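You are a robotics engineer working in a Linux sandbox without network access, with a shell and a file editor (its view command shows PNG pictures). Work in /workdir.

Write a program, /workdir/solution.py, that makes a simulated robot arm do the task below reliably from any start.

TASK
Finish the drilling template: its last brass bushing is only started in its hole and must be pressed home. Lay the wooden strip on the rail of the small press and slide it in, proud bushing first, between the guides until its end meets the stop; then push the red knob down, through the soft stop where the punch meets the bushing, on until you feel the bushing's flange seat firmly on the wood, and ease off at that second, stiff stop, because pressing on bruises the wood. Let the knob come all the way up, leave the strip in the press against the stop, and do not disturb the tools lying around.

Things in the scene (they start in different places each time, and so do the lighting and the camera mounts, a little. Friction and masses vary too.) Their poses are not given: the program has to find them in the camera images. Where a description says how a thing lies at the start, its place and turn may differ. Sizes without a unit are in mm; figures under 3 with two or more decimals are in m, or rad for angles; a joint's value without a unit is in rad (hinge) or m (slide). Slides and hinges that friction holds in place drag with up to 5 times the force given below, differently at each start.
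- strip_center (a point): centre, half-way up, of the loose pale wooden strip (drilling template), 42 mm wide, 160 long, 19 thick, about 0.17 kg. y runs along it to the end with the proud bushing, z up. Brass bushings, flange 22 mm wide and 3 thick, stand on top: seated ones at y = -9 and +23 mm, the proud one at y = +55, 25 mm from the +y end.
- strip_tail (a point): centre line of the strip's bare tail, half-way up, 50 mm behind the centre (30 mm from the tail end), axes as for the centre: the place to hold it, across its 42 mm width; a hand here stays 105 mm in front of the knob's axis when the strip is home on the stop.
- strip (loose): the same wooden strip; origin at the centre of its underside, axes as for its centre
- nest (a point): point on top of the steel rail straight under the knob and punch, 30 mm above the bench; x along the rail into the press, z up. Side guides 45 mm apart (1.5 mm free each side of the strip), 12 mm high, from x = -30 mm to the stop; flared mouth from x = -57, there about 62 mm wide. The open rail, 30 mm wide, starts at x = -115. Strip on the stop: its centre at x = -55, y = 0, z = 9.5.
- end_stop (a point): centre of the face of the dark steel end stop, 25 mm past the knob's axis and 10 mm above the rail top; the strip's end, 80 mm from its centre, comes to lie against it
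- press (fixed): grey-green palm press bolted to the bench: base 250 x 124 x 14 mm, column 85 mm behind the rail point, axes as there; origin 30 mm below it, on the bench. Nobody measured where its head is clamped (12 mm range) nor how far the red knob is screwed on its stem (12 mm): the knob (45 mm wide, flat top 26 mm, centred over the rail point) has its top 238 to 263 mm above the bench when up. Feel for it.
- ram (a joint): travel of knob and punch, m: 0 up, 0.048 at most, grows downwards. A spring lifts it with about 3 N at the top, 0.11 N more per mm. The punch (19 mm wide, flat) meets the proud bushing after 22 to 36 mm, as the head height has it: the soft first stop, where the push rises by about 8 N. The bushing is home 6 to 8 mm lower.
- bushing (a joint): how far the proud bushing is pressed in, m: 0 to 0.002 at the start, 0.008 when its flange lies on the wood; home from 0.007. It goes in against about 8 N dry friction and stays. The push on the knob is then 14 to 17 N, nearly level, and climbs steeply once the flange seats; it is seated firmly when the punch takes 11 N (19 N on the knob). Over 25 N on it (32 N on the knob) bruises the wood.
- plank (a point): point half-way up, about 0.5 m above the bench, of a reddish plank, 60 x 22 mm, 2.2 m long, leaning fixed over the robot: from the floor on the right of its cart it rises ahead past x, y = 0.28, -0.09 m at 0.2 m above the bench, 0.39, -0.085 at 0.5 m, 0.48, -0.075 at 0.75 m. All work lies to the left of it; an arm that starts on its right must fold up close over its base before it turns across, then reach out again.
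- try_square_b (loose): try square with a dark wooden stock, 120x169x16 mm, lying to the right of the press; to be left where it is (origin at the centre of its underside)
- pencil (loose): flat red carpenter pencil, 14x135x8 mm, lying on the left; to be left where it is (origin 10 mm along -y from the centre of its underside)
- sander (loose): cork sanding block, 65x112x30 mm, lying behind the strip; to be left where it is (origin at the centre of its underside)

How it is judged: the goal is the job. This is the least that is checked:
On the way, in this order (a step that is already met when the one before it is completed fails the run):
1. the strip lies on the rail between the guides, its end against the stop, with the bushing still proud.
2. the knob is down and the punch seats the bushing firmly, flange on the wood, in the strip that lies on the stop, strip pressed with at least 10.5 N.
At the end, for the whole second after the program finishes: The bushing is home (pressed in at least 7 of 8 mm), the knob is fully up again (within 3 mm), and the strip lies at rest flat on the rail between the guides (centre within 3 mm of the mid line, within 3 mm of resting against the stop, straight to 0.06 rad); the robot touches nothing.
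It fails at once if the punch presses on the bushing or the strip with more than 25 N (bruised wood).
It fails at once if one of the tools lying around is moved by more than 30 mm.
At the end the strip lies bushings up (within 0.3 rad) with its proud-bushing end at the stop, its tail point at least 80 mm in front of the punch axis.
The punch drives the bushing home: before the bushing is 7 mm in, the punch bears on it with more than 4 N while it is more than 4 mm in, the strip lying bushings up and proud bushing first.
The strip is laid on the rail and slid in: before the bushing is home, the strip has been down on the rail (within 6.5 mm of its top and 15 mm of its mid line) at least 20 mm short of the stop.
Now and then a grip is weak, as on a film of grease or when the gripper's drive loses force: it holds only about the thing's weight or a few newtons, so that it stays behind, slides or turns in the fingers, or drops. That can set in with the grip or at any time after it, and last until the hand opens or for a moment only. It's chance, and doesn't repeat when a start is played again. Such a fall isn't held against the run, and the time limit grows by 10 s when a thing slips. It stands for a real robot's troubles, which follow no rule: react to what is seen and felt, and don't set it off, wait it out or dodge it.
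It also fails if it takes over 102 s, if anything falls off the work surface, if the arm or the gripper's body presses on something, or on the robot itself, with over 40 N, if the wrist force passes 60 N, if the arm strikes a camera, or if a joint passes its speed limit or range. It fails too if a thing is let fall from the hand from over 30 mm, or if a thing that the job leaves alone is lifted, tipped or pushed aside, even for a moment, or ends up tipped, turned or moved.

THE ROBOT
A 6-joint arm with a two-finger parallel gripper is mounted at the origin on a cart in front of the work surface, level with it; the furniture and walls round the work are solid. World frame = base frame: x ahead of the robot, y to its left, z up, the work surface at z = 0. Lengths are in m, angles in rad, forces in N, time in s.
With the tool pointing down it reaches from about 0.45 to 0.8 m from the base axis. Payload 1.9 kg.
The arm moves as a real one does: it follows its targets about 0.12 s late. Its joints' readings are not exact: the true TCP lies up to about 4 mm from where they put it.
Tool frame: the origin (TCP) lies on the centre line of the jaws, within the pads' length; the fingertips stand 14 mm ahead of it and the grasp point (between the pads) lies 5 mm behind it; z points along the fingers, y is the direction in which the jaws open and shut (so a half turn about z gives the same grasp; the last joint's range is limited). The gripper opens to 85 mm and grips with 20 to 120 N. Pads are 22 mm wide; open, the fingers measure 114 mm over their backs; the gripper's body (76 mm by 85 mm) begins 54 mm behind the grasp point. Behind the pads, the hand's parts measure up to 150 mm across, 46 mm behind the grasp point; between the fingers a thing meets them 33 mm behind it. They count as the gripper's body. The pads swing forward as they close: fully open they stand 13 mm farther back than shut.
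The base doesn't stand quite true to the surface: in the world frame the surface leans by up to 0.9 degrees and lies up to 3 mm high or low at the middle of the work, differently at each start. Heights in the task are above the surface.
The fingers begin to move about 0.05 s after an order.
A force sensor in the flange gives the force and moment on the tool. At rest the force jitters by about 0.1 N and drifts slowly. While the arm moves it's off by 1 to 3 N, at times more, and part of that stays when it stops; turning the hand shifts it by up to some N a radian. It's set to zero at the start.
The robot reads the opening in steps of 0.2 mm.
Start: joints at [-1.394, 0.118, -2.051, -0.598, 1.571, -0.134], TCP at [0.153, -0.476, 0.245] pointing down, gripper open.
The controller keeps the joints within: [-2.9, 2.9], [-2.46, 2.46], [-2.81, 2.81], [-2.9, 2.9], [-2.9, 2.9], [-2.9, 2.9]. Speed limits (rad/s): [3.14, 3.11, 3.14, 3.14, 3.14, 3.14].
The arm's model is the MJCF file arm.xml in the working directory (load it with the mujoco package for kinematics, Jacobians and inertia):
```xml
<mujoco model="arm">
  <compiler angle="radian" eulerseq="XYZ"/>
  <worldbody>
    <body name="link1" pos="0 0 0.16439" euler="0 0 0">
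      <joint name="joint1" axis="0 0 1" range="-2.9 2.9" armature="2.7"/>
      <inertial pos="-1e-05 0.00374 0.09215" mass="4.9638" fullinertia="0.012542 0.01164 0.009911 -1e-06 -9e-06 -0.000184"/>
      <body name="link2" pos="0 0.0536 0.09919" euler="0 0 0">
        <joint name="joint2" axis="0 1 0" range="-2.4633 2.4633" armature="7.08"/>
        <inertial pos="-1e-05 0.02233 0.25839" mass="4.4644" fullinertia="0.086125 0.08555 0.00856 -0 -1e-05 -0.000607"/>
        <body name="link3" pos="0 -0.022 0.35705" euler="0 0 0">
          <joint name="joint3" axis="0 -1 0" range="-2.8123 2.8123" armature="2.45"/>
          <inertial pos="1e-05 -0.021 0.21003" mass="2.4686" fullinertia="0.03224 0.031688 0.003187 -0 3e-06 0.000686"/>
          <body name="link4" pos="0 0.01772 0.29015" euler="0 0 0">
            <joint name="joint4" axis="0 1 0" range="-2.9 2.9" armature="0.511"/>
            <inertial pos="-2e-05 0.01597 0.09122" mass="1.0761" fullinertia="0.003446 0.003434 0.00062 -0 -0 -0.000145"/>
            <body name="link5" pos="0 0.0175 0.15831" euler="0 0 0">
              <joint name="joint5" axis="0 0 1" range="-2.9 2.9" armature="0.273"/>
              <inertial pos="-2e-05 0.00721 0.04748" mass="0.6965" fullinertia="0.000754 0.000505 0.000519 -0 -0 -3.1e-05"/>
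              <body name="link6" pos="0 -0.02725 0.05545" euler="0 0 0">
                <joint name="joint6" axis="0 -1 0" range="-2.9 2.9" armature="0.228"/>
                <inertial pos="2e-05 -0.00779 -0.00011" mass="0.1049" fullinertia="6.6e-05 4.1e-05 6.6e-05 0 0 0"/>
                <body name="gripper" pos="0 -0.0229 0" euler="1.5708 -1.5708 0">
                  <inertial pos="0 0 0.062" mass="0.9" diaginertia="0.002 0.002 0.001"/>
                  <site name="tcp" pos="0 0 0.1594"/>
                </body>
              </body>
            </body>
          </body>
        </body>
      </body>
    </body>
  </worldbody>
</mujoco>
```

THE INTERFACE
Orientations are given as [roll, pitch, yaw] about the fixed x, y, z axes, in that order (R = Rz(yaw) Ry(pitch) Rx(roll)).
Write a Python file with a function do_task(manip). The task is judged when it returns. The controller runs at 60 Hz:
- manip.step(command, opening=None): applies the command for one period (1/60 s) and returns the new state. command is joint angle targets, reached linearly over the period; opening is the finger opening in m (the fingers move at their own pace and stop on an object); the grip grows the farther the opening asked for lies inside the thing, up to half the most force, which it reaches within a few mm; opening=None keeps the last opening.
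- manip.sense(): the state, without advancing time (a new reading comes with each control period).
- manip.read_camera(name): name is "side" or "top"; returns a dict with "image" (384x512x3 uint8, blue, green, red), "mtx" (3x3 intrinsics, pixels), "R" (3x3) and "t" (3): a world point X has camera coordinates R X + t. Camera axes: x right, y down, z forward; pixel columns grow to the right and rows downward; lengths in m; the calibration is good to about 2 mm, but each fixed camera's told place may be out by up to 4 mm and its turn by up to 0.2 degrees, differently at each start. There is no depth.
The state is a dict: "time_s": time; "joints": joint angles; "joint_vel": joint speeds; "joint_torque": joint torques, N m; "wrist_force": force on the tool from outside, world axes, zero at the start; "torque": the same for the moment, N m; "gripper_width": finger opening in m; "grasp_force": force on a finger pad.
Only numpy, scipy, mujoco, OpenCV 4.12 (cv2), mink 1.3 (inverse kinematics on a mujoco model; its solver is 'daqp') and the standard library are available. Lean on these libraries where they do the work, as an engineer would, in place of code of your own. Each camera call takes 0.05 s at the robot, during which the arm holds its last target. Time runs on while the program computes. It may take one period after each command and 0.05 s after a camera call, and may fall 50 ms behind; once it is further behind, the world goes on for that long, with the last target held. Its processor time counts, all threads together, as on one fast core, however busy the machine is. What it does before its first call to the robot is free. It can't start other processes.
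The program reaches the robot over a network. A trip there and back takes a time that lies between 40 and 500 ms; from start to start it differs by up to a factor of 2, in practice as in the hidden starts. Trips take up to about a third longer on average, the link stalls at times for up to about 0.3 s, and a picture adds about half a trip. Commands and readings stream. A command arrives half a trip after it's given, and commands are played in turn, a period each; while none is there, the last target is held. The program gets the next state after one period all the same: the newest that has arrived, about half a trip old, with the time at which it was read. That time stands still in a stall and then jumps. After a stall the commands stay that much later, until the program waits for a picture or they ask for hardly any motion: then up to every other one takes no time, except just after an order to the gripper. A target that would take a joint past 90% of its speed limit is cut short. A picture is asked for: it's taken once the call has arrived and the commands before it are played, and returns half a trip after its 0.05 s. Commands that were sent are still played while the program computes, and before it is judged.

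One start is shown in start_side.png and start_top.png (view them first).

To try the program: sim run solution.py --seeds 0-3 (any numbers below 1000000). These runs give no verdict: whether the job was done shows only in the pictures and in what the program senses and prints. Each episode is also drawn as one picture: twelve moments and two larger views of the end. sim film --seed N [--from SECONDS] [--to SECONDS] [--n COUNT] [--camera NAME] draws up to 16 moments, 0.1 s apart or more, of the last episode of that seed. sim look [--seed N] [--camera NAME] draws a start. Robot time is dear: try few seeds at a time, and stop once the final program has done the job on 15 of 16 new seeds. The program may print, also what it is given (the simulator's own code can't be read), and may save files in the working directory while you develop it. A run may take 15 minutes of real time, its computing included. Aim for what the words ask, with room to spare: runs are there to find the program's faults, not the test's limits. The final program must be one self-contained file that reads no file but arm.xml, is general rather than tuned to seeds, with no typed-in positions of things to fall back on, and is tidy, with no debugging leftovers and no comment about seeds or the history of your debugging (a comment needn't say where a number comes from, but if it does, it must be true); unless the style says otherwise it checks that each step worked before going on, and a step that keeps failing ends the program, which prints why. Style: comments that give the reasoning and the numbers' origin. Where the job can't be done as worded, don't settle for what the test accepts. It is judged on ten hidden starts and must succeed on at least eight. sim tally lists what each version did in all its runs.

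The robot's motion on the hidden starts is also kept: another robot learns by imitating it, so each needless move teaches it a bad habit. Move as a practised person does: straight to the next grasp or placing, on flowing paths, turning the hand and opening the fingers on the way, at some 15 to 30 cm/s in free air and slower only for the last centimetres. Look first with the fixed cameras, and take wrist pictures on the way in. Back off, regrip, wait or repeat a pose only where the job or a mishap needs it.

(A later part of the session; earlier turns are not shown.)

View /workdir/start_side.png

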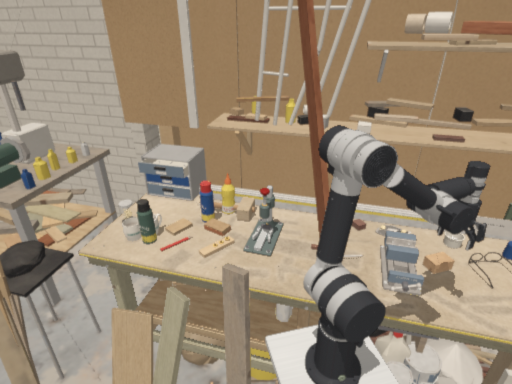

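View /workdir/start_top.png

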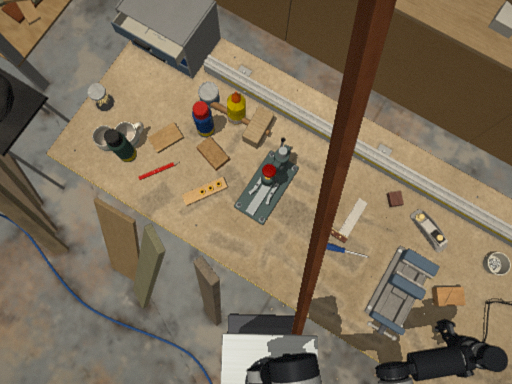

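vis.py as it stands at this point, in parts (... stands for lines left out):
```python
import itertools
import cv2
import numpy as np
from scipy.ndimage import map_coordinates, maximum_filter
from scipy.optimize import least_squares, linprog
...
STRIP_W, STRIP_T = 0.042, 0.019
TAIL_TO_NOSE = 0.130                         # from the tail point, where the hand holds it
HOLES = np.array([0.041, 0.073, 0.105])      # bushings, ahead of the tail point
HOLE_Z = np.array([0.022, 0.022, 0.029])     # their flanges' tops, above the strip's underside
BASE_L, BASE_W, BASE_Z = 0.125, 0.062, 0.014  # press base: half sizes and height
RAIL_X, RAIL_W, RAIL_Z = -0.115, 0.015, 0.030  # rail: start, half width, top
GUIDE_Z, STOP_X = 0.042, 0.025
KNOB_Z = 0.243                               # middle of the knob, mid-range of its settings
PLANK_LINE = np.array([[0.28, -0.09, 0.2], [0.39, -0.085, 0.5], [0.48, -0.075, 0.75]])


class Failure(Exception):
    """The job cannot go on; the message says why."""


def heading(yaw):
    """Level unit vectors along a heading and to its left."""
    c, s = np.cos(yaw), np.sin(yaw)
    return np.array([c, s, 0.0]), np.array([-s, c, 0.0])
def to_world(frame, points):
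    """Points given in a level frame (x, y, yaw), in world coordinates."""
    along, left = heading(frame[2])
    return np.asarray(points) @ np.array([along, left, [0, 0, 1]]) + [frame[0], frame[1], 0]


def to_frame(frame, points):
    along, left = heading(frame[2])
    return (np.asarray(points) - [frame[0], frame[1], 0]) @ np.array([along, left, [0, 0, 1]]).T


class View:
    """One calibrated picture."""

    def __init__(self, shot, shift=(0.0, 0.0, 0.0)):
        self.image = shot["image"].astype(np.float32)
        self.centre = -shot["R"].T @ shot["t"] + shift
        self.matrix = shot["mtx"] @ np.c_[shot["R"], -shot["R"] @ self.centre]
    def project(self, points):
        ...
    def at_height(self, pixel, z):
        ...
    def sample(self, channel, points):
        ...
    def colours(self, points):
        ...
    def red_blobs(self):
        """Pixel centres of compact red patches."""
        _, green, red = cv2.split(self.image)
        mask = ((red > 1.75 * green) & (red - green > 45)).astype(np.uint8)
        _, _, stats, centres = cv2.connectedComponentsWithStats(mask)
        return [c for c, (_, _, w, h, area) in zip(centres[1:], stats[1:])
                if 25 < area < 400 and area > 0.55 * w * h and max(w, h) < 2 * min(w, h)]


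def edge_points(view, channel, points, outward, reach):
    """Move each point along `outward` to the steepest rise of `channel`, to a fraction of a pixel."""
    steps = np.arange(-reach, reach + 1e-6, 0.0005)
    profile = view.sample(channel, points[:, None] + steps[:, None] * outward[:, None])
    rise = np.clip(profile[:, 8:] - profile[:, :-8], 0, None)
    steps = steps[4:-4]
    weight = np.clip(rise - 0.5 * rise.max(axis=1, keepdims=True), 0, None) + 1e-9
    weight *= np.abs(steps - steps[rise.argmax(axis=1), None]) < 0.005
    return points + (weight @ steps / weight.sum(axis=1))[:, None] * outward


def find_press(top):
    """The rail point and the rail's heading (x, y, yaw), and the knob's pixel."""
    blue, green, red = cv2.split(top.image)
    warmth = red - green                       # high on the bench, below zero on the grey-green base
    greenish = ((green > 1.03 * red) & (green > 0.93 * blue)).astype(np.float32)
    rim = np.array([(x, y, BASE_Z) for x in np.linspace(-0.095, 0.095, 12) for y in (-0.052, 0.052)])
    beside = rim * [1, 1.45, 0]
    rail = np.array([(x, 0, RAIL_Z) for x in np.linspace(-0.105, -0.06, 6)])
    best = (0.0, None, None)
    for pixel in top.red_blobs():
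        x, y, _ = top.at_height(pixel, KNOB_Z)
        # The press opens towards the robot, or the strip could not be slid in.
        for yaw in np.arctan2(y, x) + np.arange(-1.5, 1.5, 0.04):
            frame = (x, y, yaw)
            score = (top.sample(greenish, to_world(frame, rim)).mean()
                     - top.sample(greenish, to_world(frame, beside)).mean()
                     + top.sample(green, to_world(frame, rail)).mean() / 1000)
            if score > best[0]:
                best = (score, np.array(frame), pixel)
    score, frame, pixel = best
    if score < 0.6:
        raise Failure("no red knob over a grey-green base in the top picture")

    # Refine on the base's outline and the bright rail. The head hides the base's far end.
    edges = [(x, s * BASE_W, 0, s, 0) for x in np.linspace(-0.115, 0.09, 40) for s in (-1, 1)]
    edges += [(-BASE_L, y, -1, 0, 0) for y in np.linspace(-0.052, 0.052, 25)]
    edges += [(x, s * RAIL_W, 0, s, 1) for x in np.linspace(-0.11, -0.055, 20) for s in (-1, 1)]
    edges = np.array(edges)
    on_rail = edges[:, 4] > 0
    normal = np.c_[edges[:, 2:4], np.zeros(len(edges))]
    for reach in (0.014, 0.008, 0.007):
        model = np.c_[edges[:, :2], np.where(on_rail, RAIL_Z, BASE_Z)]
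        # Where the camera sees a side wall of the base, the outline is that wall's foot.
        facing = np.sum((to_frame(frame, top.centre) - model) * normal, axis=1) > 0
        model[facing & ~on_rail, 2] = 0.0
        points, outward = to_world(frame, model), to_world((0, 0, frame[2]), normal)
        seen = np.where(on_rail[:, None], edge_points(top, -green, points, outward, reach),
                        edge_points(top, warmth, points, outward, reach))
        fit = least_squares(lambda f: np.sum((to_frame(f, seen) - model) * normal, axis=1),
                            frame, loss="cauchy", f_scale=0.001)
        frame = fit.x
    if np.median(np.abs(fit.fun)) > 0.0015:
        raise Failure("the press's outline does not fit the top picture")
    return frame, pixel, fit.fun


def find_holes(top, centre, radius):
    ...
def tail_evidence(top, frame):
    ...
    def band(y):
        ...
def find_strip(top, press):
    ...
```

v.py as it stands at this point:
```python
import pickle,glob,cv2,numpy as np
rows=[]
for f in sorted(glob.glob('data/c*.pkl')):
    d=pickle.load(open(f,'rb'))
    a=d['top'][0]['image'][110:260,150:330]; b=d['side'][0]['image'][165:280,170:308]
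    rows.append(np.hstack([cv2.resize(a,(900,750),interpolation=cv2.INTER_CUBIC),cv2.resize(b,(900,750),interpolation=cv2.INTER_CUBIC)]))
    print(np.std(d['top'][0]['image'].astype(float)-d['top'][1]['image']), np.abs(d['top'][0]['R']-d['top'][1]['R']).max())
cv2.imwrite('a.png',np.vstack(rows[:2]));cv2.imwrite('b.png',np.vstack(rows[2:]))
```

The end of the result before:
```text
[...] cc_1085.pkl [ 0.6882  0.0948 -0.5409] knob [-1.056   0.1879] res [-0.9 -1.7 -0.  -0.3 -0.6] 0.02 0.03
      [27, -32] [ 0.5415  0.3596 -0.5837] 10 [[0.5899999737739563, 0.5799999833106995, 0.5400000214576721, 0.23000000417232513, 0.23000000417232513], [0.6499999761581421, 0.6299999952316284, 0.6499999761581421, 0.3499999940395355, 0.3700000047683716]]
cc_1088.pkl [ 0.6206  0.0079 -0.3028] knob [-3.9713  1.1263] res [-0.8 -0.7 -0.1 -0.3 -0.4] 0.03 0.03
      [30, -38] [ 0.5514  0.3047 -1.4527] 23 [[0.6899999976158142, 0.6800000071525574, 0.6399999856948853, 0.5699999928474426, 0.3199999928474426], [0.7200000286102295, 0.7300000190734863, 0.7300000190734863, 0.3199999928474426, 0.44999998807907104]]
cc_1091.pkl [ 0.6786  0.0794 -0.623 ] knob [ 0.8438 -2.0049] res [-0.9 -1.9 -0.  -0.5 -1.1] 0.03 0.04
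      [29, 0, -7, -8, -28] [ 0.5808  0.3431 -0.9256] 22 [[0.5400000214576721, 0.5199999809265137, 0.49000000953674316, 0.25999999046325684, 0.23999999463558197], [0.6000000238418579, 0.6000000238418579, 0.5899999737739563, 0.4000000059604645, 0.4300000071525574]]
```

```bash
cd /workdir; cat > solution.py <<'E'
"""Press the drilling template's last bushing home.

Plan: find press, strip and plank in the fixed cameras; fold the arm past the plank and take the
strip by its tail; look once more with the strip in hand, which cancels the camera's and the arm's
errors; lay it on the rail and slide it to the stop by feel; push the knob down with the shut
fingers until the flange seats; let it up.

Readings arrive up to about 0.8 s after the command that caused them. So wherever something stiff
may be met, the command may lead the last measured position only by a little, which bounds the
force whatever the delay.

A pose is [x, y, z, yaw, lean_x, lean_y]: a heading, then a tilt (rotation vector, world axes).
"""
import itertools

import cv2
import mink
import mujoco
import numpy as np
from scipy.interpolate import BSpline
from scipy.ndimage import gaussian_filter1d, map_coordinates, maximum_filter
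from scipy.optimize import least_squares, linprog
from scipy.spatial.transform import Rotation

DT = 1 / 60
UP = np.array([0.0, 0.0, 1.0])

# Sizes from the task description, in m.
STRIP_W, STRIP_T = 0.042, 0.019
TAIL_TO_NOSE = 0.130                            # from the tail point, where the hand holds it
HOLES = np.array([[0.041, 0, 0.022], [0.073, 0, 0.022], [0.105, 0, 0.029]])  # flange tops, from below the tail point
BASE_L, BASE_W, BASE_Z = 0.125, 0.062, 0.014    # press base: half length, half width, height
RAIL_X, RAIL_W, RAIL_Z = -0.115, 0.015, 0.030   # rail: start, half width, top
GUIDE_Z, STOP_X = 0.042, 0.025
HOME_X = STOP_X - TAIL_TO_NOSE                  # the tail point when the strip is on the stop
KNOB_Z = 0.243                                  # the knob's middle, at the middle of its settings
TIP = 0.014                                     # shut fingertips, ahead of the TCP
PLANK_LINE = np.array([[0.28, -0.09, 0.2], [0.39, -0.085, 0.5], [0.48, -0.075, 0.75]])

# Choices.
GRIP_Z = 0.0185       # TCP above the strip's underside: tips 6.5 mm up, more than the height errors
OPEN = 0.062          # 10 mm free each side: covers camera and arm errors, spares the pencil
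SQUEEZE = 0.030       # well inside the strip, for the full grip
CARRY_Z = 0.052       # underside 10 mm over the guides, and no higher in case the strip slips
LINE_UP_X = -0.050 - TAIL_TO_NOSE   # nose in the wide part of the mouth
FAST = 0.28           # m/s in free air
SEAT_FORCE = 24.0     # N on the knob: between firm (19) and bruising (32)
ATTEMPTS = 4


class Failure(Exception):
    """The job cannot go on; the message says why."""


class Mishap(Exception):
    """The strip is not where the hand should have it; look and grip again."""


# ---------------------------------------------------------------- geometry

def heading(yaw):
    """Rows: along the heading, to its left, up."""
    c, s = np.cos(yaw), np.sin(yaw)
    return np.array([[c, s, 0], [-s, c, 0], [0, 0, 1]])


def to_world(frame, points):
    """Points given in a level frame (x, y, yaw), in world coordinates."""
    return np.asarray(points) @ heading(frame[2]) + [frame[0], frame[1], 0]


def to_frame(frame, points):
    return (np.asarray(points) - [frame[0], frame[1], 0]) @ heading(frame[2]).T


def axes(pose):
    """Columns: forward, left and up of a pose."""
    return Rotation.from_rotvec([pose[4], pose[5], 0]).as_matrix() @ heading(pose[3]).T


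def moved(pose, shift):
    return np.r_[pose[:3] + shift, pose[3:]]


def hand_on(strip):
    """The hand's pose when it holds a strip whose underside, below the tail point, has this pose."""
    return moved(strip, GRIP_Z * axes(strip)[:, 2])


def curve(waypoints, count):
    """A smooth path from the first row to the last that rounds the corners at the others."""
    n = len(waypoints)
    degree = min(2, n - 1)
    knots = np.r_[np.zeros(degree), np.linspace(0, 1, n - degree + 1), np.ones(degree)]
    return BSpline(knots, np.array(waypoints), degree)(np.linspace(0, 1, count))


# ---------------------------------------------------------------- vision

class View:
    """One calibrated picture."""

    def __init__(self, shot, shift=(0.0, 0.0, 0.0)):
        self.image = shot["image"].astype(np.float32)
        self.centre = -shot["R"].T @ shot["t"] + shift
        self.matrix = shot["mtx"] @ np.c_[shot["R"], -shot["R"] @ self.centre]

    def project(self, points):
        p = np.asarray(points) @ self.matrix[:, :3].T + self.matrix[:, 3]
        return p[..., :2] / p[..., 2:]

    def at_height(self, pixel, z):
        ray = np.linalg.solve(self.matrix[:, :3], [pixel[0], pixel[1], 1.0])
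        return self.centre + ray * (z - self.centre[2]) / ray[2]

    def sample(self, channel, points):
        p = self.project(points)
        return map_coordinates(channel, [p[..., 1], p[..., 0]], order=1, mode="nearest")

    def colours(self, points):
        return np.stack([self.sample(self.image[..., k], points) for k in range(3)], axis=-1)

    def red_blobs(self):
        """Pixel centres of compact red patches."""
        _, green, red = cv2.split(self.image)
        mask = ((red > 1.75 * green) & (red - green > 45)).astype(np.uint8)
        _, _, stats, centres = cv2.connectedComponentsWithStats(mask)
        return [c for c, (_, _, w, h, area) in zip(centres[1:], stats[1:])
                if 25 < area < 400 and area > 0.55 * w * h and max(w, h) < 2 * min(w, h)]

    def edges(self, channel, points, outward, reach):
        """Move each point along `outward` to the steepest rise of `channel`, to a fraction of a pixel."""
        steps = np.arange(-reach, reach + 1e-6, 0.0005)
        profile = self.sample(channel, points[:, None] + steps[:, None] * outward[:, None])
        rise = np.clip(profile[:, 8:] - profile[:, :-8], 0, None)
        steps = steps[4:-4]
        weight = np.clip(rise - 0.5 * rise.max(axis=1, keepdims=True), 0, None) + 1e-9
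        weight *= np.abs(steps - steps[rise.argmax(axis=1), None]) < 0.005
        return points + (weight @ steps / weight.sum(axis=1))[:, None] * outward


def find_press(top):
    """The rail point with the rail's heading (x, y, yaw), and the knob's pixel."""
    blue, green, red = cv2.split(top.image)
    greenish = ((green > 1.03 * red) & (green > 0.93 * blue)).astype(np.float32)
    rim = np.array([(x, y, BASE_Z) for x in np.linspace(-0.095, 0.095, 12) for y in (-0.052, 0.052)])
    beside = rim * [1, 1.45, 0]
    best = (0.0, None, None)
    for pixel in top.red_blobs():
        x, y, _ = top.at_height(pixel, KNOB_Z)
        # The press opens towards the robot, or the strip could not be slid in.
        for yaw in np.arctan2(y, x) + np.arange(-1.5, 1.5, 0.04):
            frame = np.array([x, y, yaw])
            score = np.mean(top.sample(greenish, to_world(frame, rim)) - top.sample(greenish, to_world(frame, beside)))
            if score > best[0]:
                best = (score, frame, pixel)
    score, frame, pixel = best
    if score < 0.5:
        raise Failure("no red knob over a grey-green base in the top picture")

    # Refine on the base's outline and the bright rail. The head hides the base's far end.
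    # Rows: x, y, outward normal, whether on the rail.
    outline = [(x, s * BASE_W, 0, s, 0) for x in np.linspace(-0.115, 0.09, 40) for s in (-1, 1)]
    outline += [(-BASE_L, y, -1, 0, 0) for y in np.linspace(-0.052, 0.052, 25)]
    outline += [(x, s * RAIL_W, 0, s, 1) for x in np.linspace(-0.11, -0.055, 20) for s in (-1, 1)]
    outline = np.array(outline)
    on_rail = outline[:, 4] > 0
    normal = np.c_[outline[:, 2:4], np.zeros(len(outline))]
    for reach in (0.016, 0.008, 0.007):
        model = np.c_[outline[:, :2], np.where(on_rail, RAIL_Z, BASE_Z)]
        # Where the camera sees a side wall of the base, the outline is that wall's foot.
        facing = np.sum((to_frame(frame, top.centre) - model) * normal, axis=1) > 0
        model[facing & ~on_rail, 2] = 0.0
        points, outward = to_world(frame, model), normal @ heading(frame[2])
        # Red minus green tells bench from base in sun and shadow alike.
        seen = np.where(on_rail[:, None], top.edges(-green, points, outward, reach),
                        top.edges(red - green, points, outward, reach))
        fit = least_squares(lambda f: np.sum((to_frame(f, seen) - model) * normal, axis=1),
                            frame, loss="cauchy", f_scale=0.001)
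        frame = fit.x
    if np.median(np.abs(fit.fun)) > 0.0025:
        raise Failure("the press's outline does not fit the top picture")
    return frame, pixel


def find_knob(top, side, pixel):
    """The knob's middle from both cameras; from the top one alone if the side one misses it."""
    guess = top.at_height(pixel, KNOB_Z)
    for other in side.red_blobs():
        if np.linalg.norm(other - side.project(guess)) < 8:
            point = cv2.triangulatePoints(top.matrix, side.matrix, pixel[:, None], other[:, None])[:, 0]
            return point[:3] / point[3]
    return guess


def find_plank(top):
    """Two points on the plank's axis: the given line, shifted sideways to where it is seen."""
    z = np.linspace(0.2, 0.6, 30)
    line = np.polyfit(PLANK_LINE[:, 2], PLANK_LINE[:, :2], 1)
    axis = np.c_[np.c_[z, np.ones_like(z)] @ line, z]
    left = np.tile([0.0, 1.0, 0.0], (len(z), 1))
    # Dark against the bench, and about 40 mm wide as this camera sees it.
    middle = sum(top.edges(top.image[..., 1], axis + 0.02 * s * left, s * left, 0.02) for s in (-1, 1)) / 2
    fit = least_squares(lambda c: np.polyval(c, z) - middle[:, 1], line[:, 1], loss="cauchy", f_scale=0.002)
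    axis[:, 1] = np.polyval(fit.x, z)
    return axis[[0, -1]]


def find_bores(top, centre, radius):
    """Pixels of the bushings' bores, dark dots in brass, within `radius` of `centre`; clearest first."""
    cell = 0.0015
    size = int(2 * radius / cell)
    to_image = top.matrix @ [[cell, 0, centre[0] - radius], [0, cell, centre[1] - radius],
                             [0, 0, centre[2]], [0, 0, 1]]
    flat = cv2.warpPerspective(top.image, to_image, (size, size), flags=cv2.INTER_CUBIC | cv2.WARP_INVERSE_MAP)
    blue, green, red = cv2.split(flat)
    light = cv2.GaussianBlur(red + green, None, 1.0) + 20
    # The flange, about 8 mm from the bore, must be brighter on every side, which rules out edges.
    ring = [np.roll(light, step, (0, 1)) for step in
            ((5, 0), (4, 4), (0, 5), (-4, 4), (-5, 0), (-4, -4), (0, -5), (4, -4))]
    darkness = 1 - light / np.mean(ring, axis=0)
    dot = 1 - light / np.min(ring, axis=0)
    brass = 1 - 2 * cv2.blur(blue, (11, 11)) / cv2.blur(light, (11, 11))
    peaks = (darkness == maximum_filter(darkness, 9)) & (dot > 0.25) & (brass > 0.42)
    bores = []
    for row, col in sorted(np.argwhere(peaks[5:-5, 5:-5]) + 5, key=lambda p: -dot[tuple(p)] * brass[tuple(p)]):
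        weight = np.clip(darkness[row - 4:row + 5, col - 4:col + 5] - 0.4 * darkness[row, col], 0, None)
        d_row, d_col = (np.mgrid[-4:5, -4:5] * weight).sum(axis=(1, 2)) / weight.sum()
        p = to_image @ [col + d_col, row + d_row, 1]
        bores.append(p[:2] / p[2])
    return bores


def support_height(press, points):
    """Height of the bench or of the press's low parts under the points."""
    x, y, _ = to_frame(press, points).T
    y = np.abs(y)
    guide_face = np.interp(x, [-0.057, -0.030], [0.031, 0.0225])
    return np.select([(x > -0.057) & (x < STOP_X) & (y > guide_face) & (y < guide_face + 0.012),
                      (x > RAIL_X) & (x < STOP_X) & (y < RAIL_W),
                      (np.abs(x) < BASE_L) & (y < BASE_W)], [GUIDE_Z, RAIL_Z, BASE_Z], 0.0)


def resting_pose(press, frame):
    """How a strip at (x, y, yaw) lies: with its centre as low as what is under it allows."""
    under = np.array([(x, y, 0) for x in np.linspace(-0.028, 0.128, 40) for y in np.linspace(-0.017, 0.017, 9)])
    floor = support_height(press, to_world(frame, under))
    z, rise, roll = linprog([1, 0.05, 0], A_ub=-np.c_[np.ones(len(under)), under[:, :2]], b_ub=-floor,
                            bounds=[(None, None), (-0.5, 0.5), (-0.4, 0.4)]).x
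    return np.r_[frame[:2], z, frame[2], ([np.arctan(roll), -np.arctan(rise), 0] @ heading(frame[2]))[:2]]


def tail_evidence(top, strip):
    """How much the picture looks like bare strip round the tail point of this pose."""
    def colours(xs, ys):
        return top.colours(strip[:3] + np.array([(x, y, STRIP_T) for x in xs for y in ys]) @ axes(strip).T)

    xs = np.linspace(-0.024, 0.008, 9)
    wood = np.median(colours((0.022, 0.057, 0.089), (-0.014, 0.014)), axis=0)
    inside = np.linalg.norm(colours(xs, [0]) - wood, axis=1).mean()
    border = [np.linalg.norm(colours(xs, [s * 0.026]) - colours(xs, [s * 0.015]), axis=1).mean() for s in (-1, 1)]
    return min(border) - inside


def find_strip(top, press):
    """The pose of the loose strip, from its row of bushings and its bare tail."""
    bores = find_bores(top, (press[0], press[1], STRIP_T), 0.45)[:8]
    spots = np.array([top.at_height(b, STRIP_T) for b in bores])

    def spaced(i, j):
        return abs(np.linalg.norm(spots[i] - spots[j]) - 0.032) < 0.006

    rows = [(i, j, k) for i, j, k in itertools.permutations(range(len(bores)), 3)
            if spaced(i, j) and spaced(j, k) and np.linalg.norm(spots[i] + spots[k] - 2 * spots[j]) < 0.008]
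    # Far into the press, the head hides the proud bushing.
    rows = rows or [(i, j) for i, j in itertools.permutations(range(len(bores)), 2) if spaced(i, j)]
    if not rows:
        raise Failure("no strip lying bushings up in the top picture")
    poses = []
    for row in sorted(rows, key=sum)[:2]:       # the clearest row, both ways round
        holes = HOLES[:len(row)]
        strip = np.zeros(6)
        for _ in range(2):                      # heights shift the picture, and the place sets the heights
            seen = np.array([top.at_height(bores[n], z) for n, z in zip(row, strip[2] + holes @ axes(strip)[2])])
            strip[3] = np.arctan2(*(seen[-1] - seen[0])[1::-1])
            tail = np.mean(seen - holes @ axes(strip).T, axis=0)
            strip = resting_pose(press, np.r_[tail[:2], strip[3]])
        poses.append(strip)
    return max(poses, key=lambda pose: tail_evidence(top, pose))


def held_offset(top, strip):
    """How far the held strip is seen from the pose the arm believes it has."""
    expected = strip[:3] + HOLES @ axes(strip).T
    offsets = []
    for bore in find_bores(top, expected[1], 0.065):
        misses = np.array([top.at_height(bore, hole[2]) - hole for hole in expected])
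        miss = misses[np.linalg.norm(misses, axis=1).argmin()]
        if np.linalg.norm(miss) < 0.014:
            offsets.append(miss)
    print("held", np.round(np.array(offsets) * 1e3, 1).tolist())  #DEV
    if not offsets or np.ptp(offsets, axis=0).max() > 0.004:
        raise Mishap("the strip is not seen straight in the hand")
    return np.mean(offsets, axis=0)


# ---------------------------------------------------------------- the arm

class Kinematics:
    """The arm's model, with the forearm's outline and the plank added to measure their gap."""

    def __init__(self):
        spec = mujoco.MjSpec.from_file("arm.xml")
        # Right ends of the elbow's and the wrist's housings in link 3's frame (y, z, radius), measured
        # in the camera pictures. The wrist's sticks out, and passes closest to the plank.
        caps = [(-0.035, 0.0, 0.05), (-0.093, 0.290, 0.041), (-0.093, 0.278, 0.041), (0.05, 0.290, 0.04)]
        hull = [(r * np.cos(a), y, z + r * np.sin(a)) for y, z, r in caps for a in np.arange(16) * np.pi / 8]
        spec.add_mesh(name="forearm", uservert=np.ravel(hull))
        spec.body("link3").add_geom(name="forearm", type=mujoco.mjtGeom.mjGEOM_MESH, meshname="forearm")
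        spec.worldbody.add_body(name="plank", mocap=True).add_geom(
            name="plank", type=mujoco.mjtGeom.mjGEOM_BOX, size=[0.031, 0.012, 1.1])
        self.model = spec.compile()
        self.data = mujoco.MjData(self.model)
        self.config = mink.Configuration(self.model)
        self.task = mink.FrameTask("tcp", "site", position_cost=1.0, orientation_cost=0.3)

    def place_plank(self, ends):
        """The plank stands edge-on to the robot: its thin side runs along y."""
        self.data.mocap_pos[0] = ends.mean(axis=0)
        turn, _ = Rotation.align_vectors([ends[1] - ends[0], [0, 1, 0]], [UP, [0, 1, 0]], weights=[np.inf, 1])
        self.data.mocap_quat[0] = np.roll(turn.as_quat(), 1)

    def forward(self, q):
        self.data.qpos[:] = q
        mujoco.mj_kinematics(self.model, self.data)
        return self.data.site_xpos[0].copy(), self.data.site_xmat[0].reshape(3, 3).copy()

    def solve(self, pose, q):
        """Joint angles for a pose, starting from q. The tool's z points down, its x along the heading."""
        turn = mink.SO3.from_matrix(axes(pose) * [1, -1, -1])
        self.task.set_target(mink.SE3.from_rotation_and_translation(turn, pose[:3]))
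        self.config.update(q)
        for _ in range(40):
            if np.abs(self.task.compute_error(self.config)).max() < 1e-5:
                return self.config.q
            step = mink.solve_ik(self.config, [self.task], 1.0, "daqp", damping=1e-6)
            self.config.integrate_inplace(step / max(1.0, np.abs(step).max() / 0.3), 1.0)
        raise Failure(f"the hand cannot reach {np.round(pose[:3], 3)}")

    def plank_gap(self, poses, q):
        """The least distance between forearm and plank along a path."""
        gaps = []
        for pose in poses:
            q = self.solve(pose, q)
            self.forward(q)
            gaps.append(mujoco.mj_geomDistance(self.model, self.data, self.model.geom("forearm").id,
                                               self.model.geom("plank").id, 0.1, None))
        return min(gaps)


class Arm:
    """Streams poses to the robot and keeps the recent readings."""

    def __init__(self, manip, kinematics):
        self.manip, self.kinematics = manip, kinematics
        self.state = manip.sense()
        self.q = np.array(self.state["joints"])
        self.position, turn = kinematics.forward(self.q)        # as measured; self.pose is as commanded
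        self.pose = np.r_[self.position, np.arctan2(turn[1, 0], turn[0, 0]), 0, 0]
        self.wrenches = [np.zeros(6)]
        self.zero = np.zeros(6)

    def send(self, pose, opening=None):
        self.pose = np.array(pose)
        self.q = self.kinematics.solve(self.pose, self.q)
        state = self.manip.step(self.q, opening)
        if state["time_s"] > self.state["time_s"]:
            self.wrenches.append(np.r_[state["wrist_force"], state["torque"]])
        self.state = state
        self.position, _ = self.kinematics.forward(state["joints"])

    def wrench(self, count=3):
        """Force and moment since the last tare, averaged over the newest readings."""
        return np.mean(self.wrenches[-count:], axis=0) - self.zero

    def tare(self):
        self.zero = np.mean(self.wrenches[-10:], axis=0)

    def hold_until(self, done, timeout, opening=None):
        for _ in range(int(timeout / DT)):
            self.send(self.pose, opening)
            if done():
                return True
        return False

    def arrived(self, tolerance=0.001):
        return np.linalg.norm(self.position - self.pose[:3]) < tolerance

    def move(self, waypoints, speeds, watch=None, opening=None):
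        """Flow through the waypoints at no more than their speeds, and stop at the last.

        `watch` is called every period; if it returns a reason, the arm brakes and a Mishap is raised.
        `opening` maps the commanded pose to a finger opening.
        """
        speeds = np.broadcast_to(speeds, len(waypoints))
        path = curve([np.r_[self.pose, speeds[0]]] + [np.r_[w, v] for w, v in zip(waypoints, speeds)], 200)
        path, speed = path[:, :6], path[:, 6]
        # A radian of turn counts as 0.15 m, about what the strip's nose and the wrist then travel.
        steps = np.diff(path, axis=0) * [1, 1, 1, 0.15, 0.15, 0.15]
        length = np.linalg.norm(steps, axis=1) + 1e-9
        bend = np.linalg.norm(np.diff(steps / length[:, None], axis=0), axis=1) / length[1:]
        accel = 0.7
        speed = np.minimum(speed, np.r_[0, np.sqrt(accel / (bend + 1e-9)), 0])
        for i in range(1, len(speed)):
            speed[i] = min(speed[i], np.sqrt(speed[i - 1] ** 2 + 2 * accel * length[i - 1]))
        for i in range(len(speed) - 2, -1, -1):
            speed[i] = min(speed[i], np.sqrt(speed[i + 1] ** 2 + 2 * accel * length[i]))
        times = np.r_[0, np.cumsum(2 * length / (speed[1:] + speed[:-1]))]
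        ticks = np.arange(-4 * DT, times[-1] + 5 * DT, DT)
        poses = gaussian_filter1d(np.array([np.interp(ticks, times, c) for c in path.T]).T, 2, axis=0, mode="nearest")
        poses[-1] = path[-1]
        for i, pose in enumerate(poses):
            self.send(pose, opening(pose) if opening else None)
            reason = watch() if watch else None
            if reason:
                for ahead in np.cumsum(np.linspace(1, 0, 10)):
                    self.send([np.interp(i + ahead, np.arange(len(poses)), c) for c in poses.T])
                raise Mishap(reason)

    def feel(self, direction, goal, speed, timeout=12.0):
        """Advance along `direction` towards goal(), a distance along it, until goal() returns None."""
        for _ in range(int(timeout / DT)):
            target = goal()
            if target is None:
                return
            rate = np.clip((target - self.pose[:3] @ direction) / 0.1, -speed, speed)
            self.send(moved(self.pose, direction * rate * DT))
        raise Failure("the arm makes no headway")


# ---------------------------------------------------------------- the job

class Job:
    def __init__(self, manip):
        self.manip = manip
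        self.kinematics = Kinematics()
        self.arm = Arm(manip, self.kinematics)

    def survey(self):
        shot, side = self.manip.read_camera("top"), View(self.manip.read_camera("side"))
        top = View(shot)
        self.press, pixel = find_press(top)
        self.knob = find_knob(top, side, pixel)
        # Where the cameras disagree about the knob, the truth is likely between them: shift the top one.
        self.shift = self.knob - top.at_height(pixel, self.knob[2])
        self.press[:2] += self.shift[:2]
        top = View(shot, self.shift)
        self.kinematics.place_plank(find_plank(top))
        self.forward = heading(self.press[2])[0]
        self.offset = np.zeros(3)       # where the camera sees the held strip, less where the arm has it
        self.spot = find_strip(top, self.press)
        self.choose_leans()
        print("press", self.press, "knob", self.knob, "shift", self.shift, "strip", self.spot, "roll", self.roll, "lean", self.lean)  #DEV

    def choose_leans(self):
        """Lean the hand to the left, as little as keeps the wrist off the plank."""
        q = self.arm.q
        q = self.kinematics.solve(hand_on(self.spot), q)
        # Rolled by 0.1 rad the strip is 43 mm wide between the guides, so it still runs free.
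        for self.roll in np.linspace(0, 0.1, 5):
            slide = [self.on_rail(x, RAIL_Z) for x in np.linspace(LINE_UP_X, HOME_X, 4)]
            q = self.kinematics.solve(slide[0], q)
            gap = self.kinematics.plank_gap(slide, q)
            if gap > 0.010:
                break
        print("slide gap", gap)  #DEV
        wanted = min(gap - 0.001, 0.012)
        for self.lean in np.linspace(0, 0.6, 13):
            stroke = [self.on_knob(z) for z in (0.24, 0.22, 0.205)]
            q = self.kinematics.solve(stroke[0], q)
            if self.kinematics.plank_gap(stroke + [self.on_knob(0.28)], q) > 0.012 and self.kinematics.plank_gap(
                    curve([slide[-1]] + self.way_to_knob(slide[-1]), 10), q) > wanted:
                return
        raise Failure("the plank leaves the wrist no room at the press")

    def on_rail(self, x, z):
        """Hand pose that has the strip's tail point over rail position x, its underside at height z."""
        pose = np.r_[to_world(self.press, [x, 0, z]) - self.offset, self.press[2], -self.roll * self.forward[:2]]
        # It is rolled about the line half-way up the guides.
        return hand_on(moved(pose, 0.006 * (UP - axes(pose)[:, 2])))

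    def on_knob(self, z):
        """Hand pose that has the lowest edge of the shut fingertips on the knob's axis at height z."""
        pose = np.r_[self.knob[:2], z, self.press[2], -self.lean, 0]
        turn = axes(pose)
        # The two tips together are about 22 x 14 mm; leaning, they bear on their low corner.
        corner = -np.clip(turn[2, :2] / 0.05, -1, 1) * [0.009, 0.006]
        return moved(pose, -turn @ np.r_[corner, -TIP])

    def way_to_knob(self, start):
        """Up out of the strip, over the knob's rim and down to just above its top."""
        top = self.knob[2] + 0.008
        over = self.on_knob(top + 0.035)
        return [moved(start, 0.06 * UP), np.r_[start[:2], 0.16, over[3:]], np.r_[start[:2], over[2:]],
                over, self.on_knob(top + 0.012)]

    def look(self):
        return View(self.manip.read_camera("top"), self.shift)

    # -- taking the strip

    def way_round_plank(self):
        """Waypoints that draw the hand in and up, to pass between the plank and the arm's own base."""
        if self.arm.pose[1] > 0:
            return []
        yaws = np.linspace(self.arm.pose[3], self.spot[3], 5)[1:]
        # At the fingertips' height here the plank's near edge is 0.31 m from the base axis.
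        return [np.r_[r * np.cos(a), r * np.sin(a), z, yaw, 0, 0]
                for (r, a, z), yaw in zip([(0.26, -0.95, 0.37), (0.215, -0.1, 0.41), (0.33, 0.5, 0.35)], yaws)]

    def grip(self, strip, via):
        arm = self.arm
        hand = hand_on(strip)
        up = axes(hand)[:, 2]
        arm.move(via + [moved(hand, 0.11 * up), moved(hand, 0.03 * up), hand], [FAST] * len(via) + [FAST, 0.15, 0.04],
                 opening=lambda pose: OPEN)
        arm.tare()
        # The fingers take a moment to start, which lets the arm catch up.
        held = arm.hold_until(lambda: arm.state["grasp_force"] > 30 or arm.state["gripper_width"] < STRIP_W - 0.006,
                              2.0, SQUEEZE)
        print("grip", held, arm.state["gripper_width"], arm.state["grasp_force"], arm.wrench())  #DEV

    def grip_fault(self):
        if abs(self.arm.state["gripper_width"] - STRIP_W) > 0.004:
            return "the strip is not between the fingers"
        return None

    def carry(self):
        """Lift the strip and swing it to the mouth of the press."""
        arm = self.arm
        goal = self.on_rail(LINE_UP_X, CARRY_Z)
        lifted = np.r_[arm.pose[:2], goal[2], arm.pose[3:]]
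        arm.move([lifted, 0.8 * lifted + 0.2 * goal, goal], [0.15, 0.2, 0.2], self.grip_fault)

    def line_up(self):
        arm = self.arm
        arm.hold_until(lambda: arm.arrived(0.002), 2.0)
        top = self.look()
        self.offset = held_offset(top, moved(arm.pose, -GRIP_Z * axes(arm.pose)[:, 2]))

    def lay_down(self):
        arm = self.arm
        arm.move([self.on_rail(LINE_UP_X, RAIL_Z + 0.007)], 0.08)
        arm.tare()
        rail = self.on_rail(LINE_UP_X, RAIL_Z)[2]

        def goal():
            if arm.wrench()[2] > 3.0 or arm.position[2] < rail - 0.008:
                return None
            return 0.0015 - arm.position[2]

        arm.feel(-UP, goal, 0.01)
        print("laid", arm.position[2] - rail, arm.wrench())  #DEV
        return RAIL_Z + arm.position[2] - rail + 0.001

    def slide_in(self, z):
        arm = self.arm
        arm.move([self.on_rail(LINE_UP_X + 0.006, z), self.on_rail(HOME_X - 0.004, z)], 0.05, self.grip_fault)
        home = self.on_rail(HOME_X, z)[:3] @ self.forward
        arm.hold_until(lambda: arm.arrived(0.002), 2.0)
        arm.tare()

        def goal():
            reached = arm.position @ self.forward
            if -arm.wrench()[:3] @ self.forward > 5.0 or reached > home + 0.005:
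                return None
            return reached + 0.001

        arm.feel(self.forward, goal, 0.01)
        print("stop", arm.position @ self.forward - home, arm.wrench())  #DEV

    def release(self):
        arm = self.arm
        if not arm.hold_until(lambda: arm.state["gripper_width"] > STRIP_W + 0.005, 2.0, OPEN):
            raise Failure("the fingers do not open")

    def press_knob(self):
        arm = self.arm
        clear = arm.pose[2] + 0.05
        arm.move(self.way_to_knob(arm.pose), [0.2, FAST, FAST, 0.15, 0.05],
                 opening=lambda pose: 0.0 if pose[2] > clear else OPEN)
        arm.hold_until(lambda: arm.arrived(0.002), 2.0)
        arm.tare()

        def goal():
            f = arm.wrench()[2]
            if f > SEAT_FORCE:
                return None
            return -arm.position[2] + (0.004 if f < 9 else 0.0007)

        arm.feel(-UP, goal, 0.02, 30)
        arm.hold_until(lambda: False, 0.3)
        arm.move([self.on_knob(0.29)], 0.06)

    def run(self):
        self.survey()
        self.grip(self.spot, self.way_round_plank())
        self.carry()
        self.line_up()
        self.slide_in(self.lay_down())
        self.release()
        self.press_knob()


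def do_task(manip):
    try:
        Job(manip).run()
    except Failure as failure:
        print(f"Stopped: {failure}.")
E
cat > harness.py <<'E'


_task = do_task
def do_task(manip):
    import pickle, os, sys, traceback
    np.set_printoptions(precision=4, suppress=True, linewidth=200)
    log, pics = [], []
    class W:
        def sense(s): return manip.sense()
        def step(s, q, o=None):
            f = sys._getframe(); names = []
            while f: names.append(f.f_code.co_name); f = f.f_back
            st = manip.step(q, o); log.append((np.array(q), o, st, [n for n in names if n not in ('step','send','run','do_task','move','feel','hold_until')][0])); return st
        def read_camera(s, n):
            c = manip.read_camera(n); pics.append((n, len(log), c)); return c
    try: _task(W())
    except Exception: print(traceback.format_exc())
    for n in ('top', 'side'): W().read_camera(n)
    name = 'logs/%d.pkl' % os.getpid(); pickle.dump((log, pics), open(name, 'wb')); print('log', name)
E
mkdir -p logs
cat > off.py <<'E'
import pickle,glob,time,numpy as np,solution as S
np.set_printoptions(precision=4,suppress=True,linewidth=200)
for f in sorted(glob.glob('data/c*.pkl')):
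    d=pickle.load(open(f,'rb'))
    class M:
        n=0;Q=[]
        def sense(s): return d['s']
        def read_camera(s,n): return d[n][0]
        def step(s,q,o=None): s.n+=1;s.Q.append(q);return dict(d['s'],joints=q,time_s=s.n/60,grasp_force=50,gripper_width=.042)
    m=M();j=S.Job(m);t=time.process_time();j.survey();t1=time.process_time()
    j.grip(j.spot,j.way_round_plank());t2=time.process_time();Q=np.array(m.Q)
    k=j.kinematics;g=[]
    for q in Q:
        p,R=k.forward(q);pts=np.array([p+R@[x,y,z] for x,y,z in [(0,.05,.014),(0,-.05,.014),(0,.075,-.05),(0,-.075,-.05)]+[(.045*np.cos(a),.045*np.sin(a),z) for a in np.arange(0,6.3,.5) for z in(-.05,-.15,-.29)]])
        l=(pts-k.data.geom_xpos[k.model.geom('plank').id])@k.data.geom_xmat[k.model.geom('plank').id].reshape(3,3)
        g.append((np.linalg.norm(np.clip(np.abs(l)-[.031,.012,1],0,None),axis=1).min(),S.mujoco.mj_geomDistance(k.model,k.data,0,1,.2,None)))
    print('  cpu %.2f per step %.4f T %.1f'%(t1-t,(t2-t1)/m.n,m.n/60),'gaps',np.min(g,0),'qmin',Q.min(0),'vmax',np.abs(np.diff(Q,axis=0)).max(0)*60)
E
OMP_NUM_THREADS=1 python3 off.py | grep -v ^grip
```

```text
slide gap 0.07053256312793148
press [ 0.6348  0.0939 -0.6448] knob [0.635  0.094  0.2274] shift [0.     0.0001 0.    ] strip [ 0.5907  0.3773 -0.     -1.666   0.      0.    ] roll 0.0 lean 0.19999999999999998
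  cpu 0.11 per step 0.0003 T 5.2 gaps [0.0631 0.    ] qmin [-1.394  -0.8958 -2.2171 -0.893   1.5708 -0.134 ] vmax [1.3629 0.9236 0.7198 0.9241 0.     1.5061]
slide gap 0.01570308976758105
press [ 0.5958  0.003  -0.6143] knob [0.5938 0.0029 0.2348] shift [0.0005 0.0013 0.    ] strip [ 0.6109  0.3295 -0.     -1.4951  0.      0.    ] roll 0.0 lean 0.44999999999999996
  cpu 0.10 per step 0.0003 T 5.2 gaps [0.0651 0.    ] qmin [-1.394  -0.8958 -2.2171 -0.913   1.5708 -0.134 ] vmax [1.3656 0.9345 0.7021 0.9471 0.     1.4486]
slide gap 0.01290861327237723
press [ 0.5644  0.0071 -0.4163] knob [0.5586 0.0083 0.2405] shift [ 0.0001  0.0004 -0.    ] strip [ 0.5838  0.3334 -0.     -0.9044  0.      0.    ] roll 0.0 lean 0.3
  cpu 0.09 per step 0.0003 T 5.1 gaps [0.0735 0.    ] qmin [-1.394  -0.8958 -2.2171 -0.9756  1.5708 -0.134 ] vmax [1.3639 0.9368 0.645  0.951  0.     1.2384]
slide gap 0.02743196253934154
press [ 0.6649  0.0541 -0.2726] knob [0.6656 0.0553 0.25  ] shift [-0.0007 -0.0023  0.    ] strip [ 0.6047  0.2537 -0.     -1.0421  0.      0.    ] roll 0.025 lean 0.15
  cpu 0.09 per step 0.0003 T 5.0 gaps [0.0696 0.    ] qmin [-1.394  -0.8958 -2.2171 -1.0221  1.5708 -0.134 ] vmax [1.3657 0.9471 0.6025 0.9906 0.     1.2887]
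slide gap 0.05035560176461078
press [ 0.6     0.0689 -0.5331] knob [0.5974 0.067  0.2462] shift [ 0.      0.0001 -0.    ] strip [ 0.6009  0.3495 -0.     -1.4446  0.      0.    ] roll 0.0 lean 0.09999999999999999
  cpu 0.08 per step 0.0003 T 5.2 gaps [0.0666 0.    ] qmin [-1.394  -0.8958 -2.2171 -0.9098  1.5708 -0.134 ] vmax [1.3661 0.931  0.705  0.9387 0.     1.4313]
slide gap 0.02754234528029023
press [ 0.6389  0.0251 -0.6196] knob [0.6381 0.0278 0.2505] shift [0.0001 0.0002 0.    ] strip [ 0.6324  0.2981 -0.     -1.1936  0.      0.    ] roll 0.0 lean 0.3
  cpu 0.08 per step 0.0003 T 5.2 gaps [0.0679 0.    ] qmin [-1.394  -0.8958 -2.2171 -0.8983  1.5708 -0.134 ] vmax [1.3668 0.9376 0.7154 0.9587 0.     1.3433]
slide gap 0.012767047051875155
press [ 0.6343 -0.008  -0.5005] knob [ 0.6344 -0.007   0.2537] shift [ 0.0002  0.0006 -0.    ] strip [ 0.5192  0.2548 -0.     -0.5995  0.      0.    ] roll 0.07500000000000001 lean 0.49999999999999994
  cpu 0.09 per step 0.0003 T 4.8 gaps [0.0768 0.    ] qmin [-1.394  -0.8958 -2.2213 -1.2368  1.5708 -0.1518] vmax [1.3564 0.972  0.3991 1.0326 0.     1.1246]
slide gap 0.09391950140853544
press [ 0.6481  0.138  -0.5513] knob [0.6432 0.1361 0.2366] shift [ 0.0002  0.0007 -0.    ] strip [ 0.605   0.3736 -0.     -1.2136  0.      0.    ] roll 0.0 lean 0.09999999999999999
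  cpu 0.07 per step 0.0003 T 5.2 gaps [0.0692 0.    ] qmin [-1.394  -0.8958 -2.2171 -0.8629  1.5708 -0.134 ] vmax [1.3668 0.9245 0.7482 0.9252 0.     1.3504]
slide gap 0.057594737961137864
press [ 0.6129  0.0958 -0.3363] knob [0.6113 0.0972 0.2406] shift [-0.0004 -0.0014  0.    ] strip [ 0.5952  0.3898 -0.     -1.4394  0.      0.    ] roll 0.025 lean 0.15
  cpu 0.09 per step 0.0003 T 5.2 gaps [0.0662 0.    ] qmin [-1.394  -0.8958 -2.2171 -0.8616  1.5708 -0.134 ] vmax [1.3661 0.9203 0.749  0.9179 0.     1.4295]
slide gap 0.01260113644467476
press [ 0.6982  0.0177 -0.343 ] knob [0.7018 0.0192 0.2377] shift [ 0.0005  0.0015 -0.    ] strip [ 0.6072  0.2824 -0.     -1.4768  0.      0.    ] roll 0.07500000000000001 lean 0.39999999999999997
  cpu 0.09 per step 0.0003 T 5.1 gaps [0.0628 0.    ] qmin [-1.394  -0.8958 -2.2171 -0.9832  1.5708 -0.134 ] vmax [1.3658 0.9436 0.6381 0.9739 0.     1.4424]
slide gap 0.022117471827618553
press [ 0.615   0.0138 -0.5894] knob [0.6154 0.0132 0.2473] shift [0.0003 0.0008 0.    ] strip [ 0.5893  0.3521 -0.     -1.2243  0.      0.    ] roll 0.025 lean 0.49999999999999994
  cpu 0.09 per step 0.0003 T 5.2 gaps [0.0677 0.    ] qmin [-1.394  -0.8958 -2.2171 -0.9349  1.5708 -0.134 ] vmax [1.3668 0.9317 0.6821 0.9399 0.     1.3542]
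slide gap 0.037778200201080275
press [ 0.5897  0.0421 -0.6427] knob [0.586  0.0462 0.2395] shift [ 0.0007  0.0024 -0.    ] strip [ 0.531   0.2923 -0.     -0.8833  0.      0.    ] roll 0.0 lean 0.3
  cpu 0.09 per step 0.0003 T 4.9 gaps [0.0719 0.    ] qmin [-1.394  -0.8958 -2.2171 -1.1598  1.5708 -0.134 ] vmax [1.3635 0.9599 0.4744 0.9986 0.     1.2306]
slide gap 0.05883580586953037
press [ 0.6404  0.0906 -0.5734] knob [0.6349 0.0929 0.2411] shift [ 0.0002  0.0007 -0.    ] strip [ 0.597   0.3485 -0.     -0.9716  0.      0.    ] roll 0.0 lean 0.0
  cpu 0.07 per step 0.0003 T 5.2 gaps [0.0699 0.    ] qmin [-1.394  -0.8958 -2.2171 -0.9211  1.5708 -0.134 ] vmax [1.3649 0.9314 0.6946 0.9396 0.     1.263 ]
slide gap 0.07171051051650895
press [ 0.6879  0.0938 -0.5409] knob [0.6884 0.0947 0.2377] shift [-0.0003 -0.001   0.    ] strip [ 0.5412  0.3586 -0.     -0.5831  0.      0.    ] roll 0.025 lean 0.0
  cpu 0.07 per step 0.0003 T 5.1 gaps [0.077 0.   ] qmin [-1.394  -0.8958 -2.2171 -1.0406  1.5708 -0.1536] vmax [1.3559 0.9333 0.5849 0.9436 0.     1.1184]
slide gap 0.009014917241439218
press [ 0.6203  0.0072 -0.3028] knob [0.616  0.0096 0.2465] shift [-0.0002 -0.0007 -0.    ] strip [ 0.5512  0.3041 -0.     -1.4536  0.      0.    ] roll 0.1 lean 0.35
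  cpu 0.09 per step 0.0003 T 5.0 gaps [0.0641 0.    ] qmin [-1.394  -0.8958 -2.2171 -1.0952  1.5708 -0.134 ] vmax [1.366  0.9514 0.5357 0.9815 0.     1.4344]
slide gap 0.06329109096380607
press [ 0.6784  0.0786 -0.623 ] knob [0.6776 0.0765 0.2441] shift [-0.0003 -0.0008  0.    ] strip [ 0.5806  0.3423 -0.     -0.926   0.      0.    ] roll 0.0 lean 0.049999999999999996
  cpu 0.08 per step 0.0003 T 5.1 gaps [0.0725 0.    ] qmin [-1.394  -0.8958 -2.2171 -0.9708  1.5708 -0.134 ] vmax [1.3642 0.9349 0.6493 0.9467 0.     1.2463]
```

```bash
cd /workdir; python3 - <<'E'
s=open('solution.py').read()
a=s.index('    """The arm\'s model, with the forearm');b=s.index("    def forward(self, q)")
s=s[:a]+'''    """The arm's model, with the forearm's outline and the plank, to measure the gap between them."""

    def __init__(self):
        self.model = mujoco.MjModel.from_xml_path("arm.xml")
        self.data = mujoco.MjData(self.model)
        self.config = mink.Configuration(self.model)
        self.task = mink.FrameTask("tcp", "site", position_cost=1.0, orientation_cost=0.3)
        # The forearm's right flank in link 3's frame, as discs (y, z, radius) from the elbow's housing
        # to the wrist's, measured in the camera pictures. The wrist's sticks out towards the plank.
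        discs = np.vstack([np.linspace((-0.035, 0.0, 0.05), (-0.093, 0.278, 0.041), 8), (-0.093, 0.290, 0.041)])
        self.flank = np.array([(r * np.cos(a), y, z + r * np.sin(a))
                               for y, z, r in discs for a in np.arange(24) * np.pi / 12])
        self.plank_point = self.plank_axes = None

    def place_plank(self, ends):
        """The plank stands edge-on to the robot: its thin side runs along y."""
        along = (ends[1] - ends[0]) / np.linalg.norm(ends[1] - ends[0])
        wide = np.cross([0, 1, 0], along)
        self.plank_point, self.plank_axes = ends[0], np.array([wide, np.cross(along, wide)])

'''+s[b:]
a=s.index("            gaps.append(mujoco.mj_geom");b=s.index("        return min(gaps)")
s=s[:a]+'''            link = self.data.body("link3")
            points = link.xpos + self.flank @ link.xmat.reshape(3, 3).T
            outside = np.abs((points - self.plank_point) @ self.plank_axes.T) - PLANK_HALF
            gaps.append(np.min(np.linalg.norm(outside.clip(0), axis=1) + outside.max(axis=1).clip(None, 0)))
'''+s[b:]
s=s.replace("\n# Choices.","PLANK_HALF = np.array([0.030, 0.011])\n\n# Choices.")
open('solution.py','w').write(s)
s=open('off.py').read()
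a=s.index("        l=(pts");b=s.index("    print('  cpu")
s=s[:a]+'''        b=k.data.body('link3');f2=b.xpos+k.flank@b.xmat.reshape(3,3).T
        g.append([np.linalg.norm(np.clip(np.abs((P-k.plank_point)@k.plank_axes.T)-[.031,.012],0,None),axis=1).min() for P in (pts,f2)])
'''+s[b:]
open('off.py','w').write(s)
E
OMP_NUM_THREADS=1 python3 off.py | grep -v ^grip | sed 's/knob.*roll/roll/; s/qmin.*//' | paste - - -
cat > show.py <<'E'
import sys,pickle,numpy as np,solution as S,os
np.set_printoptions(precision=1,suppress=True,linewidth=220,floatmode='fixed')
log,pics=pickle.load(open(sys.argv[1],'rb'));k=S.Kinematics()
n=int(sys.argv[2]);ph=sys.argv[3].split(',') if len(sys.argv)>3 else None
_,R=k.forward(log[-1][0]);yaw=np.arctan2(R[1,0],R[0,0]);H=S.heading(yaw)
for i,(q,o,s,name) in enumerate(log):
    if i%n or (ph and name not in ph): continue
    c,_=k.forward(q);p,R=k.forward(s['joints']);T=S.heading(np.arctan2(R[1,0],R[0,0]))
    print('%4d %.2f %-10s'%(i,s['time_s'],name),'p',H@p*1e3,'lead',H@(c-p)*1e3,'F',T@s['wrist_force'],'M',T@s['torque']*100,'w %.1f g %.0f'%(s['gripper_width']*1e3,s['grasp_force']))
E
cat solution.py harness.py > dev.py; sim run dev.py --seeds 0
```

```text
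slide gap 0.07145303172138569	press [ 0.6348  0.0939 -0.6448] roll 0.0 lean 0.0	  cpu 0.10 per step 0.0003 T 5.2 gaps [0.0631 0.1379] 
slide gap 0.016698688705171185	press [ 0.5958  0.003  -0.6143] roll 0.0 lean 0.35	  cpu 0.09 per step 0.0003 T 5.2 gaps [0.0651 0.1253] 
slide gap 0.013910878443358428	press [ 0.5644  0.0071 -0.4163] roll 0.0 lean 0.3	  cpu 0.09 per step 0.0003 T 5.1 gaps [0.0734 0.1326] 
slide gap 0.02536326917103682	press [ 0.6649  0.0541 -0.2726] roll 0.0 lean 0.15	  cpu 0.08 per step 0.0003 T 5.0 gaps [0.0695 0.1017] 
slide gap 0.05142663854238977	press [ 0.6     0.0689 -0.5331] roll 0.0 lean 0.0	  cpu 0.07 per step 0.0003 T 5.2 gaps [0.0666 0.1333] 
slide gap 0.028494529889302154	press [ 0.6389  0.0251 -0.6196] roll 0.0 lean 0.24999999999999997	  cpu 0.08 per step 0.0003 T 5.2 gaps [0.0679 0.113 ] 
slide gap 0.010848300627546988	press [ 0.6343 -0.008  -0.5005] roll 0.05 lean 0.39999999999999997	  cpu 0.09 per step 0.0003 T 4.8 gaps [0.0768 0.1134] 
slide gap 0.09485282156459525	press [ 0.6481  0.138  -0.5513] roll 0.0 lean 0.0	  cpu 0.07 per step 0.0003 T 5.2 gaps [0.0692 0.1378] 
slide gap 0.05569734612485144	press [ 0.6129  0.0958 -0.3363] roll 0.0 lean 0.0	  cpu 0.08 per step 0.0003 T 5.2 gaps [0.0661 0.1388] 
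slide gap 0.010332653353749176	press [ 0.6982  0.0177 -0.343 ] roll 0.05 lean 0.3	  cpu 0.09 per step 0.0003 T 5.1 gaps [0.0628 0.1057] 
slide gap 0.02053536998014092	press [ 0.615   0.0138 -0.5894] roll 0.0 lean 0.3	  cpu 0.08 per step 0.0003 T 5.2 gaps [0.0677 0.1302] 
slide gap 0.038930168146856195	press [ 0.5897  0.0421 -0.6427] roll 0.0 lean 0.19999999999999998	  cpu 0.08 per step 0.0003 T 4.9 gaps [0.0719 0.121 ] 
slide gap 0.059742048398576164	press [ 0.6404  0.0906 -0.5734] roll 0.0 lean 0.0	  cpu 0.07 per step 0.0003 T 5.2 gaps [0.0698 0.1249] 
slide gap 0.06985657677970686	press [ 0.6879  0.0938 -0.5409] roll 0.0 lean 0.0	  cpu 0.06 per step 0.0003 T 5.1 gaps [0.0769 0.1387] 
slide gap 0.00998241340052836	press [ 0.6203  0.0072 -0.3028] roll 0.1 lean 0.35	  cpu 0.09 per step 0.0003 T 5.0 gaps [0.064  0.1197] 
slide gap 0.0644101246881506	press [ 0.6784  0.0786 -0.623 ] roll 0.0 lean 0.0	  cpu 0.07 per step 0.0003 T 5.1 gaps [0.0725 0.1328] 
seed 0: ran (47.52 s, 0.07 s of it while the program computed)
  peaks (forces smoothed over 0.04 s; joint_speed as a share of its limit): {'wrist_N': 20.54, 'joint_speed': 0.47}
  printed:
    slide gap 0.07145303172138569
    press [ 0.6348  0.0939 -0.6448] knob [0.635  0.094  0.2274] shift [0.     0.0001 0.    ] strip [ 0.5907  0.3773 -0.     -1.666   0.      0.    ] roll 0.0 lean 0.0
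    grip True 0.040768 61.260745431501945 [ 0.7178 -0.6704  6.781  -0.1475 -0.0155 -0.0023]
    held [[2.8, -1.1, -0.0], [3.3, -0.7, 0.0]]
    laid -0.0003069127188100734 [-0.7657 -0.3808  3.1599 -0.1138 -0.0943 -0.0233]
    stop -0.0038601793696095843 [-4.8158  2.0051  0.845   0.3992  0.8112 -0.0386]
    Stopped: the arm makes no headway.
    log logs/1397.pkl
seed 0 drawn, picture: /workdir/pics/film_18_0.png
1 run
```

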